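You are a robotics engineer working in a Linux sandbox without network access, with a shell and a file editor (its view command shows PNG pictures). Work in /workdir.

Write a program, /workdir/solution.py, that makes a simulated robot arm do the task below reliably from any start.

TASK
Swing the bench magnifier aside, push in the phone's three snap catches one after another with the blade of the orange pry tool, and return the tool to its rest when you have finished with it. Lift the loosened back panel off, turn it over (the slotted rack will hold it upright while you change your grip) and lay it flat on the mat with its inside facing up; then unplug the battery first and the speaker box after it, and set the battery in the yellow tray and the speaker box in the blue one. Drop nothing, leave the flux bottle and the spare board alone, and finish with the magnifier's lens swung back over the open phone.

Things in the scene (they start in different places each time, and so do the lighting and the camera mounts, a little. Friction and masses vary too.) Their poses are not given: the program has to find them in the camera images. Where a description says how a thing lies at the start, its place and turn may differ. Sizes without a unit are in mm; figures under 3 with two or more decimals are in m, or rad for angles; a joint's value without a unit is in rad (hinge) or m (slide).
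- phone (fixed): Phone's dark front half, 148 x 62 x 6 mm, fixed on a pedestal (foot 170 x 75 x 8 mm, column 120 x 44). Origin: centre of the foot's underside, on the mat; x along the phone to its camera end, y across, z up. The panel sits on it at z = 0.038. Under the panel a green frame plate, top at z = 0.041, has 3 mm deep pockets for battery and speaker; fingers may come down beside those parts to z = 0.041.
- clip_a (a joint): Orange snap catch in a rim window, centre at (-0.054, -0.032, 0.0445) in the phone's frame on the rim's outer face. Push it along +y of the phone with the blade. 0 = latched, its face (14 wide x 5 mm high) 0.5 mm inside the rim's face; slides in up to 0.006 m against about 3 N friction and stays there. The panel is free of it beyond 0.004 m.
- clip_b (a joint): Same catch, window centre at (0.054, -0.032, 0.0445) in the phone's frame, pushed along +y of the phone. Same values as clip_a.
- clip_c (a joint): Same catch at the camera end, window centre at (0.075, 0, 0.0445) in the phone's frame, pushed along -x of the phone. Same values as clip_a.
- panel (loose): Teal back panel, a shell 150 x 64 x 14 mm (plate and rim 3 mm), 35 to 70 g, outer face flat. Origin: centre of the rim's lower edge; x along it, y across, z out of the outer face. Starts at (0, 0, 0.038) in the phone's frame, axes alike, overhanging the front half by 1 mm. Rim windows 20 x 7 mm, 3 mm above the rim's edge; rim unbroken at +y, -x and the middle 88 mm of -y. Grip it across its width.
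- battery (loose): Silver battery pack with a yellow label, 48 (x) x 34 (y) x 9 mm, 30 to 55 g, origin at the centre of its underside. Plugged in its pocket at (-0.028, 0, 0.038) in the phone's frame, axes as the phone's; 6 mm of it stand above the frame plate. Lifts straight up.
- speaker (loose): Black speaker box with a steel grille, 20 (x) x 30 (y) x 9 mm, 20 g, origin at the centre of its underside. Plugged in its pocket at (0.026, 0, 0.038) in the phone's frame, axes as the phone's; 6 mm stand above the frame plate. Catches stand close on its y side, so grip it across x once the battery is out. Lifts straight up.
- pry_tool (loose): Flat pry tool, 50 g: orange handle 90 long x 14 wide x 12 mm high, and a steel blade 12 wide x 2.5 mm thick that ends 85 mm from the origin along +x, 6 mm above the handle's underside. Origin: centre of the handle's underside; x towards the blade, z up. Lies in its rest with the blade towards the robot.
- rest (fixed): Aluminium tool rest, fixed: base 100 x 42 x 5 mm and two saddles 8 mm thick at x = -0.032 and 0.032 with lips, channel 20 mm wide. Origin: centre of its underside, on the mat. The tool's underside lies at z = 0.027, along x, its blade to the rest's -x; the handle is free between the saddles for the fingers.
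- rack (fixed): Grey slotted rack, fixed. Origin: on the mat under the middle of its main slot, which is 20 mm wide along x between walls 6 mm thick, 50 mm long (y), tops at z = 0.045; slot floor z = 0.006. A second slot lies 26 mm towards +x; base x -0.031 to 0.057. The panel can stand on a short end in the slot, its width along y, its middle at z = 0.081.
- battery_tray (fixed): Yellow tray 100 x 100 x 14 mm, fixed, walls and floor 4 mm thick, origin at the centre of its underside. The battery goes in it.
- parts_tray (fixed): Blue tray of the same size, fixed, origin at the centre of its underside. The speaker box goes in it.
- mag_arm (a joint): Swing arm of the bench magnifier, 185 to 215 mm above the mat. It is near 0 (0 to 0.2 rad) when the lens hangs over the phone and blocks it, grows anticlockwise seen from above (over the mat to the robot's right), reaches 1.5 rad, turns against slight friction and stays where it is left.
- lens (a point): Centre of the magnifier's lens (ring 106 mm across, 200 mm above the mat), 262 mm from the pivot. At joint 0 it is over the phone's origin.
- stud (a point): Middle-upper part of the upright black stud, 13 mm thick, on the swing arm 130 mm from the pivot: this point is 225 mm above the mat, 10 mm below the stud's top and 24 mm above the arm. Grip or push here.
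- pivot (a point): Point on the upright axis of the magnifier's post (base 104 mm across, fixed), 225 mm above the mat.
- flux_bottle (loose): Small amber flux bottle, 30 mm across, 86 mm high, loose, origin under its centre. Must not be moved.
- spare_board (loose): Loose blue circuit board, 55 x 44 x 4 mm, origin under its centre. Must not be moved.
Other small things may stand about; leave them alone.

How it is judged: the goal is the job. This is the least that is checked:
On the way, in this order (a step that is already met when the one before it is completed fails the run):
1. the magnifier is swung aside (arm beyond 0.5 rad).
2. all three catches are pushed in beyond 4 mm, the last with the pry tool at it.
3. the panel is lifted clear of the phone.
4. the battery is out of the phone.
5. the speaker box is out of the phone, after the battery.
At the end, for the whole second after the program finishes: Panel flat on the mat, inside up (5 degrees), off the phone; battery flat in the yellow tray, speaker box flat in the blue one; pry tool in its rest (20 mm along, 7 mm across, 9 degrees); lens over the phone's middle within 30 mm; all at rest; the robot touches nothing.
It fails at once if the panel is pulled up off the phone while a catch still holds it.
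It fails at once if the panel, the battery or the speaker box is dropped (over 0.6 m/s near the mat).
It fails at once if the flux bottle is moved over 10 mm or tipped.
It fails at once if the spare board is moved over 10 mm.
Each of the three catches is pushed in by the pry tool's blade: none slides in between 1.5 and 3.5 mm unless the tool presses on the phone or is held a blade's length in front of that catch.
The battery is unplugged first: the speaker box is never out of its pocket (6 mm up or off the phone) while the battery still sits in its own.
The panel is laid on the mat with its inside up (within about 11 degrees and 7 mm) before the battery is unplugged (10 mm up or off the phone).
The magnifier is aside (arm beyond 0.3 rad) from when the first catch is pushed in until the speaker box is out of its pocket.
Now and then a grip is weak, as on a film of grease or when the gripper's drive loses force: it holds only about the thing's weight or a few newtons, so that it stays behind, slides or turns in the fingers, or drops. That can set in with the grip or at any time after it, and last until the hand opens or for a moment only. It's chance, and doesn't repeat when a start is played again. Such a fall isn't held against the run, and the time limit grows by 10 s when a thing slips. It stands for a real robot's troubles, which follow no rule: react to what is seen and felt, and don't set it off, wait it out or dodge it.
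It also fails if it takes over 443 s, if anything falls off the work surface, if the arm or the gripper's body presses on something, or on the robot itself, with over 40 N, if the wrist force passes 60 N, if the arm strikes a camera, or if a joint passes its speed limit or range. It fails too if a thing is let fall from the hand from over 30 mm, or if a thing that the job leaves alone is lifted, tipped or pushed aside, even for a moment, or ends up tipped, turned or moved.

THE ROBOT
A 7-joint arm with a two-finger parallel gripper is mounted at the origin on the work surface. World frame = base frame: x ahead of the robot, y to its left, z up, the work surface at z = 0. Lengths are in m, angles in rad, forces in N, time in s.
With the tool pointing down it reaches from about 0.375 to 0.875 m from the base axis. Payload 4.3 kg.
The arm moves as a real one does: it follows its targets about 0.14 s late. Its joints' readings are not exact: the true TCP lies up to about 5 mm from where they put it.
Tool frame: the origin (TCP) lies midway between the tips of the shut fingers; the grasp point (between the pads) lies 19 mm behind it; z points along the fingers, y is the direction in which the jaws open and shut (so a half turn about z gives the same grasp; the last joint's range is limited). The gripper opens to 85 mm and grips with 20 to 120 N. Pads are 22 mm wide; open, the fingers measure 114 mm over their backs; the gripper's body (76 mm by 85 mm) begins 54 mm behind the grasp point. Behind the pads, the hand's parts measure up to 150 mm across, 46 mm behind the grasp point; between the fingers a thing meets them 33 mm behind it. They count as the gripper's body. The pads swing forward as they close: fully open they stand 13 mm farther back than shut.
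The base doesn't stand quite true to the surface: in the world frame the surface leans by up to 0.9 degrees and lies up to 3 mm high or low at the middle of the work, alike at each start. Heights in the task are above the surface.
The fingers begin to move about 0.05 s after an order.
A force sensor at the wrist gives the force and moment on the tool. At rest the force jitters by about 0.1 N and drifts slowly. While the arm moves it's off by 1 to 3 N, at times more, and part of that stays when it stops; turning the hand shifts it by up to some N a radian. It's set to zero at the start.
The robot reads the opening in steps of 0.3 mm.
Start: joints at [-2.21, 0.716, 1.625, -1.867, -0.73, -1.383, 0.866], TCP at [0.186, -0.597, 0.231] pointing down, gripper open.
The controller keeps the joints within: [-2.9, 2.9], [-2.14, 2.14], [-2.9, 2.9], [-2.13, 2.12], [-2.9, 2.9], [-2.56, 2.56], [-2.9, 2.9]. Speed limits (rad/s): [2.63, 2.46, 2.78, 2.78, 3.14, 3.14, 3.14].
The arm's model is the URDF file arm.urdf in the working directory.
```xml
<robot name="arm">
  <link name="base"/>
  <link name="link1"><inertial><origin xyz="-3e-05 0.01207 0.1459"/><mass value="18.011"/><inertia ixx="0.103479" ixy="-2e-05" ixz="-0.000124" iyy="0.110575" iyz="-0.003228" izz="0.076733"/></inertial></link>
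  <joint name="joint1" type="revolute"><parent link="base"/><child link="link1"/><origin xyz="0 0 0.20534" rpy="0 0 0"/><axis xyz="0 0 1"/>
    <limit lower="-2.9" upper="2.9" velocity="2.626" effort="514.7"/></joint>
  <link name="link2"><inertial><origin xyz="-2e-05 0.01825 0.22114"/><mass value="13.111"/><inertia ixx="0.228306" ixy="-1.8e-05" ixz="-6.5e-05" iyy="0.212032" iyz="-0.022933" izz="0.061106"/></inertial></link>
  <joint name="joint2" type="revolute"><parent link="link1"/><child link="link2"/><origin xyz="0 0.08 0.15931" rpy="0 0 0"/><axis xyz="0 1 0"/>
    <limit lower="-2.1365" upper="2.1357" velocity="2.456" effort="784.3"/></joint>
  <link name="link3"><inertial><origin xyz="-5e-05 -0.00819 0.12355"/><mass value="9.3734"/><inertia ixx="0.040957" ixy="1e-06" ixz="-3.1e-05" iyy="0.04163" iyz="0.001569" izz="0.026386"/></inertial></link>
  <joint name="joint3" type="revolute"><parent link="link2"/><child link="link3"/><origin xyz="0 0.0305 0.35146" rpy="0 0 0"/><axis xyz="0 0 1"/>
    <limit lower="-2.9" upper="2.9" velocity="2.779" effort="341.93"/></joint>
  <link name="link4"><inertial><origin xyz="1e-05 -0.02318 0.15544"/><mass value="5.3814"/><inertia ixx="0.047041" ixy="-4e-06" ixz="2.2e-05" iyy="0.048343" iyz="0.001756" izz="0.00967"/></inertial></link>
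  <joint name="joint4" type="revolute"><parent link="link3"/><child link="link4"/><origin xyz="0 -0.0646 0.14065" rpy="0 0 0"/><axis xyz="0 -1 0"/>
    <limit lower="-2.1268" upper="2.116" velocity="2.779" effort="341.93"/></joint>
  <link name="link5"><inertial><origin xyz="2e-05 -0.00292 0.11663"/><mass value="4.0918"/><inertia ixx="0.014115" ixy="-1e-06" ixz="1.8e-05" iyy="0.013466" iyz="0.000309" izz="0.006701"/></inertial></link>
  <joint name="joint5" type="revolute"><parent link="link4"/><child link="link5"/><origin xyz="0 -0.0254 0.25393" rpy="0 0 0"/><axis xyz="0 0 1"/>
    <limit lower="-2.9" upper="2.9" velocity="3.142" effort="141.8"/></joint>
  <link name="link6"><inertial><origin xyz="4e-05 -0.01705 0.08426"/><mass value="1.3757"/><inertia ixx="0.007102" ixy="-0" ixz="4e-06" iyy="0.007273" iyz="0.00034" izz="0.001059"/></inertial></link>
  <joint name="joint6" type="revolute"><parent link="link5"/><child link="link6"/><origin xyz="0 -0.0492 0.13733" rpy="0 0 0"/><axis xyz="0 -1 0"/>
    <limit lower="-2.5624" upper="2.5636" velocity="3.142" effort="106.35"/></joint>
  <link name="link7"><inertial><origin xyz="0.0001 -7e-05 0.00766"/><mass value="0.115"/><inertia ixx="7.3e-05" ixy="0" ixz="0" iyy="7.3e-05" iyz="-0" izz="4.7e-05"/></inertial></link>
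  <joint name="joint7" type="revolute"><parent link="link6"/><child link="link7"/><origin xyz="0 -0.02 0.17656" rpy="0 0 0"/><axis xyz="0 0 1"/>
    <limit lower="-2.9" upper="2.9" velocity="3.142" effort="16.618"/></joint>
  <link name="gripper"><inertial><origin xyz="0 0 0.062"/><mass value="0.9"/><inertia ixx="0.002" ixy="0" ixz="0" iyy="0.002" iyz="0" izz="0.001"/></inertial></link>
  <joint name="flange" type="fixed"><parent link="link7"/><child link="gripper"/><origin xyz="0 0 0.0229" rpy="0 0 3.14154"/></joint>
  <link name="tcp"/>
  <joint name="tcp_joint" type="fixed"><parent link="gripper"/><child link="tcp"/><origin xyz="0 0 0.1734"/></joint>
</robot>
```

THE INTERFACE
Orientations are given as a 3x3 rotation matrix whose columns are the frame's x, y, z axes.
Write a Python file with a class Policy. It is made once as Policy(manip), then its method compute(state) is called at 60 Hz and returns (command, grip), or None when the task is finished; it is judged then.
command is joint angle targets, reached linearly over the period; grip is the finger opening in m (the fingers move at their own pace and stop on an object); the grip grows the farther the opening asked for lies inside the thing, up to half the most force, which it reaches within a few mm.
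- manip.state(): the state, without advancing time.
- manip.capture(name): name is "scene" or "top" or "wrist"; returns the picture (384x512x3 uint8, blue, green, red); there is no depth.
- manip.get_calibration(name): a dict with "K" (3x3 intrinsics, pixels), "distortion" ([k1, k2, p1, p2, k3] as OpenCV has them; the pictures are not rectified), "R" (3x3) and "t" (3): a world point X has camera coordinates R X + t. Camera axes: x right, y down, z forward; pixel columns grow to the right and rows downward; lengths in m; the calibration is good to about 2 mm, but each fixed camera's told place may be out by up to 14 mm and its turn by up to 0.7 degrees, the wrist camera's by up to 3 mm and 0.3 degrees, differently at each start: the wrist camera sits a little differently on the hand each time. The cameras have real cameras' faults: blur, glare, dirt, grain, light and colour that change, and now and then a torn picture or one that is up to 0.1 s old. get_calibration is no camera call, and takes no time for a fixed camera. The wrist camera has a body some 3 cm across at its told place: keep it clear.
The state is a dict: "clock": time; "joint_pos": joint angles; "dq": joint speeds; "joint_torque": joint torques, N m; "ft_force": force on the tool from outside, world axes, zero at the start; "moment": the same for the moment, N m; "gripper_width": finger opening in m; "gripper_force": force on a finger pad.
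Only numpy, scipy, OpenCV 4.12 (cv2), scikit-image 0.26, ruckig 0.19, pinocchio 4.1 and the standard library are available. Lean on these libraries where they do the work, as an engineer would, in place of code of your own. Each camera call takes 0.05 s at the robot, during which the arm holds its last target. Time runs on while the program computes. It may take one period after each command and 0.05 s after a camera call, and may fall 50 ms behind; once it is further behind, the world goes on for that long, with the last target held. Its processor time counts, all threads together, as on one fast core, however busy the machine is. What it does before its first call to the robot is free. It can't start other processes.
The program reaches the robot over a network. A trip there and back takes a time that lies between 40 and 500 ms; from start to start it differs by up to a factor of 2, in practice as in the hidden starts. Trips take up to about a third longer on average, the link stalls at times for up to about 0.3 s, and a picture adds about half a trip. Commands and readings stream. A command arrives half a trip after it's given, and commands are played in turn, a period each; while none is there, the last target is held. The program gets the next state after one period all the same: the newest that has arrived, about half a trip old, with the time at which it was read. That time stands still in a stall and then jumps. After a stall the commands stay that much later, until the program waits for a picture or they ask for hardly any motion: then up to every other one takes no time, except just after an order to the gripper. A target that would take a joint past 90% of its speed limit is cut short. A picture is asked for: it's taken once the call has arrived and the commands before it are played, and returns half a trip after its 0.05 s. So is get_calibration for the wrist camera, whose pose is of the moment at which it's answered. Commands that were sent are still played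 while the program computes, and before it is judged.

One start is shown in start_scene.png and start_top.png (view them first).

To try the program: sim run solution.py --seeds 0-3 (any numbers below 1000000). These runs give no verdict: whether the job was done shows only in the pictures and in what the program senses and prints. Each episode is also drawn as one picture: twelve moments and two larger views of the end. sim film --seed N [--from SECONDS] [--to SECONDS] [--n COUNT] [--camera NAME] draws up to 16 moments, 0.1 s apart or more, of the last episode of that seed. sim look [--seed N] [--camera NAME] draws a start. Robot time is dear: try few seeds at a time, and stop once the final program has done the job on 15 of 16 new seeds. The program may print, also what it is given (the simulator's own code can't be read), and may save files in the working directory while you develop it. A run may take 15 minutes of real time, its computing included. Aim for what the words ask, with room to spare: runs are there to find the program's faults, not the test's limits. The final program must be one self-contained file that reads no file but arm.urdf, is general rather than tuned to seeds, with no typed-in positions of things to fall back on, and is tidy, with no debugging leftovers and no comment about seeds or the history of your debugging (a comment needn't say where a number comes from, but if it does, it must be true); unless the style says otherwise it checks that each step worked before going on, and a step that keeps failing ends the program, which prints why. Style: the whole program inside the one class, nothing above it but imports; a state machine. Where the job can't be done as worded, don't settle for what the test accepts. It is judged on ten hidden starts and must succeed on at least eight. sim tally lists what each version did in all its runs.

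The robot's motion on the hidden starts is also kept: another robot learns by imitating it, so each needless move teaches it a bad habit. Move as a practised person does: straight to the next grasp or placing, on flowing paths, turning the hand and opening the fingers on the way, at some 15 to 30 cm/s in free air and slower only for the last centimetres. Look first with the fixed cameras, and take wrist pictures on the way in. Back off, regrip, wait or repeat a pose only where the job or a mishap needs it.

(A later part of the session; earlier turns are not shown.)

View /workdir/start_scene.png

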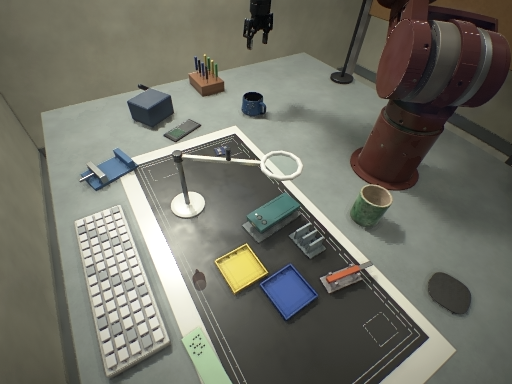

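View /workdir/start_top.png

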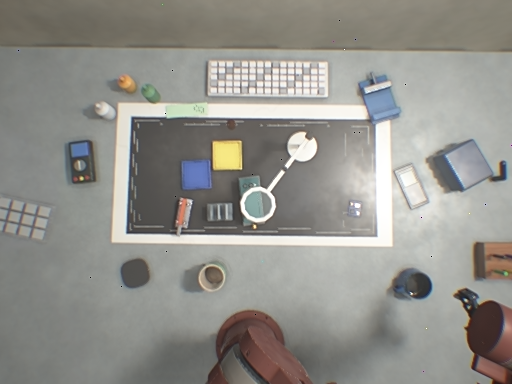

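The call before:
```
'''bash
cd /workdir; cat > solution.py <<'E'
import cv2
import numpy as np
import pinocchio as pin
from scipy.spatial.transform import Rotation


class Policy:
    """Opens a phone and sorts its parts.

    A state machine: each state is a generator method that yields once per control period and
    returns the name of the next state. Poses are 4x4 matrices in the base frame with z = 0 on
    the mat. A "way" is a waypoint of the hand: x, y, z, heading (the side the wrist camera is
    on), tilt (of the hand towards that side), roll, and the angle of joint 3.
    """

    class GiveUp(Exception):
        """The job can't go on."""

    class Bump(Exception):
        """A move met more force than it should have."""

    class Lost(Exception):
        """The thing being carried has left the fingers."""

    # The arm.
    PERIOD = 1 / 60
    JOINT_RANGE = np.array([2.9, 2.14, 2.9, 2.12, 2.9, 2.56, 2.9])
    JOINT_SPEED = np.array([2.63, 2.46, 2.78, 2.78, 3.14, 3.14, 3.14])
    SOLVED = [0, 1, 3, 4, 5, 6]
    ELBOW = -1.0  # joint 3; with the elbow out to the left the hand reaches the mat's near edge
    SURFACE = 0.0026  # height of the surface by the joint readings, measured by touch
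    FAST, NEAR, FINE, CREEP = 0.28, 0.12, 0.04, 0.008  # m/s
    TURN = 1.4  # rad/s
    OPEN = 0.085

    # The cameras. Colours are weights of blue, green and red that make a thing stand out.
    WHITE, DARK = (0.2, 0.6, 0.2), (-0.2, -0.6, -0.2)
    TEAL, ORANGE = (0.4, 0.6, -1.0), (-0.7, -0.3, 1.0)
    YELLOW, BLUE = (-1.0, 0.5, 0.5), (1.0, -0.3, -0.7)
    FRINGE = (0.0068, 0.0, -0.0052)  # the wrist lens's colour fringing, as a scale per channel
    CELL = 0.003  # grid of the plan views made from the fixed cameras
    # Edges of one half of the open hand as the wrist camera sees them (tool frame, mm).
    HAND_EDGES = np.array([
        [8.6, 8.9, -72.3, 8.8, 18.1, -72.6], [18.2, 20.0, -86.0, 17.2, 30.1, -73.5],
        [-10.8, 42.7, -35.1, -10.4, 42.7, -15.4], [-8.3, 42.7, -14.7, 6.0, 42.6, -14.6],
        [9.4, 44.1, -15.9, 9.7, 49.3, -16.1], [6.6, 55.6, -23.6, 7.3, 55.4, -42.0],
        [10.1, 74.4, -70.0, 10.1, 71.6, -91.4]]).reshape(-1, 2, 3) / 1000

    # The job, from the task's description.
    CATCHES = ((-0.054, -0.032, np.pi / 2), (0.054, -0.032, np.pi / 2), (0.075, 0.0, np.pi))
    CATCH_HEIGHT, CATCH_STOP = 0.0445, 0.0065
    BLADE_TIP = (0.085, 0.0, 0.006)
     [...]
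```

```text
0 True 1.36 [63. 52. 45. 94. 71. 21. 13. 17. 48.] [11. 11.  9. 11. 15. 11. 11.] [ 0.79 -0.44] [ 0.37  0.79 -0.44  0.44]
1 True 1.33 [ 76.  70.  48. 104.  74.  26.  18.  14.  45.] [14. 12. 16. 14. 16. 14. 14.] [ 0.78 -0.42] [ 0.37  0.78 -0.42  0.45]
2 True 1.32 [77. 72. 47. 95. 90. 21. 18. 11. 47.] [9. 9. 6. 9. 9. 8. 9.] [ 0.79 -0.42] [ 0.38  0.8  -0.44  0.45]
3 True 1.31 [ 70.  61.  52. 112.  83.  24.  14.  14.  47.] [ 6.  6.  8.  6.  6. 10.  6.] [ 0.43 -0.39] [ 0.37  0.79 -0.45  0.44]
4 True 1.31 [64. 59. 28. 98. 82. 22. 14. 13. 35.] [ 8. 11.  9. 11. 11.  8.  8.] [ 0.78 -0.44] [ 0.37  0.78 -0.44  0.43]
5 True 1.36 [59. 66. 36. 99. 63. 22. 13. 17. 36.] [6. 9. 5. 6. 6. 6. 6.] [ 0.79 -0.44] [ 0.37  0.79 -0.44  0.43]
6 True 1.34 [72. 64. 37. 99. 96. 19. 17. 13. 42.] [5. 5. 5. 6. 2. 5. 5.] [ 0.79 -0.44] [ 0.37  0.79 -0.45  0.43]
7 True 1.32 [68. 63. 47. 97. 88. 20. 11. 10. 38.] [7. 9. 7. 7. 9. 8. 7.] [ 0.78 -0.43] [ 0.37  0.78 -0.44  0.44]
8 True 1.32 [72. 45. 34. 87. 79.  8. 18. 15. 44.] [4. 4. 7. 4. 7. 4. 4.] [ 0.79 -0.45] [ 0.38  0.8  -0.45  0.44]
9 True 1.29 [45. 58. 34. 82. 46. 23. 21. 16. 47.] [11. 14. 11.  8. 11. 11.  8.] [ 0.79 -0.42] [ 0.38  0.79 -0.43  0.44]
10 True 1.3 [ 71.  73.  41. 109.  84.  26.  17.  15.  43.] [3. 3. 3. 0. 3. 3. 0.] [ 0.78 -0.43] [ 0.37  0.79 -0.43  0.44]
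11 True 1.3 [51. 42. 15. 71. 16. 11. 16.  8. 38.] [8. 8. 9. 8. 9. 8. 8.] [ 0.77 -0.44] [ 0.36  0.78 -0.44  0.43]
12 True 1.31 [72. 64. 49. 92. 79. 22. 11. 10. 26.] [6. 6. 6. 6. 9. 6. 6.] [ 0.79 -0.43] [ 0.37  0.79 -0.43  0.44]
13 True 1.34 [67. 57. 45. 92. 75. 21. 14. 15. 36.] [12. 12. 12. 12. 15. 11. 12.] [ 0.79 -0.43] [ 0.37  0.79 -0.44  0.45]
14 True 1.33 [ 71.  64.  55. 107.  82.  26.  18.  13.  42.] [2. 2. 2. 2. 6. 2. 2.] [ 0.44 -0.33] [ 0.37  0.79 -0.43  0.45]
15 True 1.33 [67. 66. 41. 91. 81. 19.  9.  9. 26.] [5. 5. 5. 5. 9. 5. 5.] [ 0.43 -0.35] [ 0.37  0.79 -0.44  0.45]
16 True 1.34 [64. 61. 41. 69. 73. 16. 11. 10. 22.] [13. 13. 13. 13.  9. 11. 13.] [ 0.79 -0.44] [ 0.37  0.79 -0.44  0.44]
17 True 1.34 [ 61.  69.  30. 107.  82.  22.  19.  16.  56.] [10. 12. 17. 14. 14. 16. 14.] [ 0.78 -0.42] [ 0.37  0.78 -0.43  0.45]
18 True 1.33 [44. 58. 32. 83. 38. 18. 20. 16. 33.] [1. 1. 1. 1. 5. 1. 1.] [ 0.79 -0.42] [ 0.38  0.79 -0.43  0.44]
19 True 1.32 [65. 54. 47. 93. 80. 22. 12.  9. 23.] [12. 12. 10. 12. 14. 12. 12.] [ 0.43 -0.36] [ 0.37  0.79 -0.43  0.45]
20 True 1.36 [55. 50. 47. 81. 75. 14. 15. 12. 34.] [ 2.  1.  2.  2. 10.  2.  2.] [ 0.78 -0.45] [ 0.37  0.79 -0.45  0.43]
21 True 1.33 [46. 40. 39. 83. 84. 14. 10. 10. 28.] [14. 14. 16. 14. 16. 14. 14.] [ 0.48 -0.33] [ 0.38  0.8  -0.44  0.45]
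22 True 1.34 [ 65.  77.  50. 107.  76.  25.  14.  15.  45.] [9. 9. 6. 9. 5. 6. 9.] [ 0.78 -0.43] [ 0.36  0.78 -0.44  0.44]
23 True 1.32 [ 75.  59.  51. 105.  79.  21.  16.  12.  35.] [ 8.  8.  8.  8.  8. 10. 10.] [ 0.44 -0.35] [ 0.37  0.79 -0.44  0.44]
```

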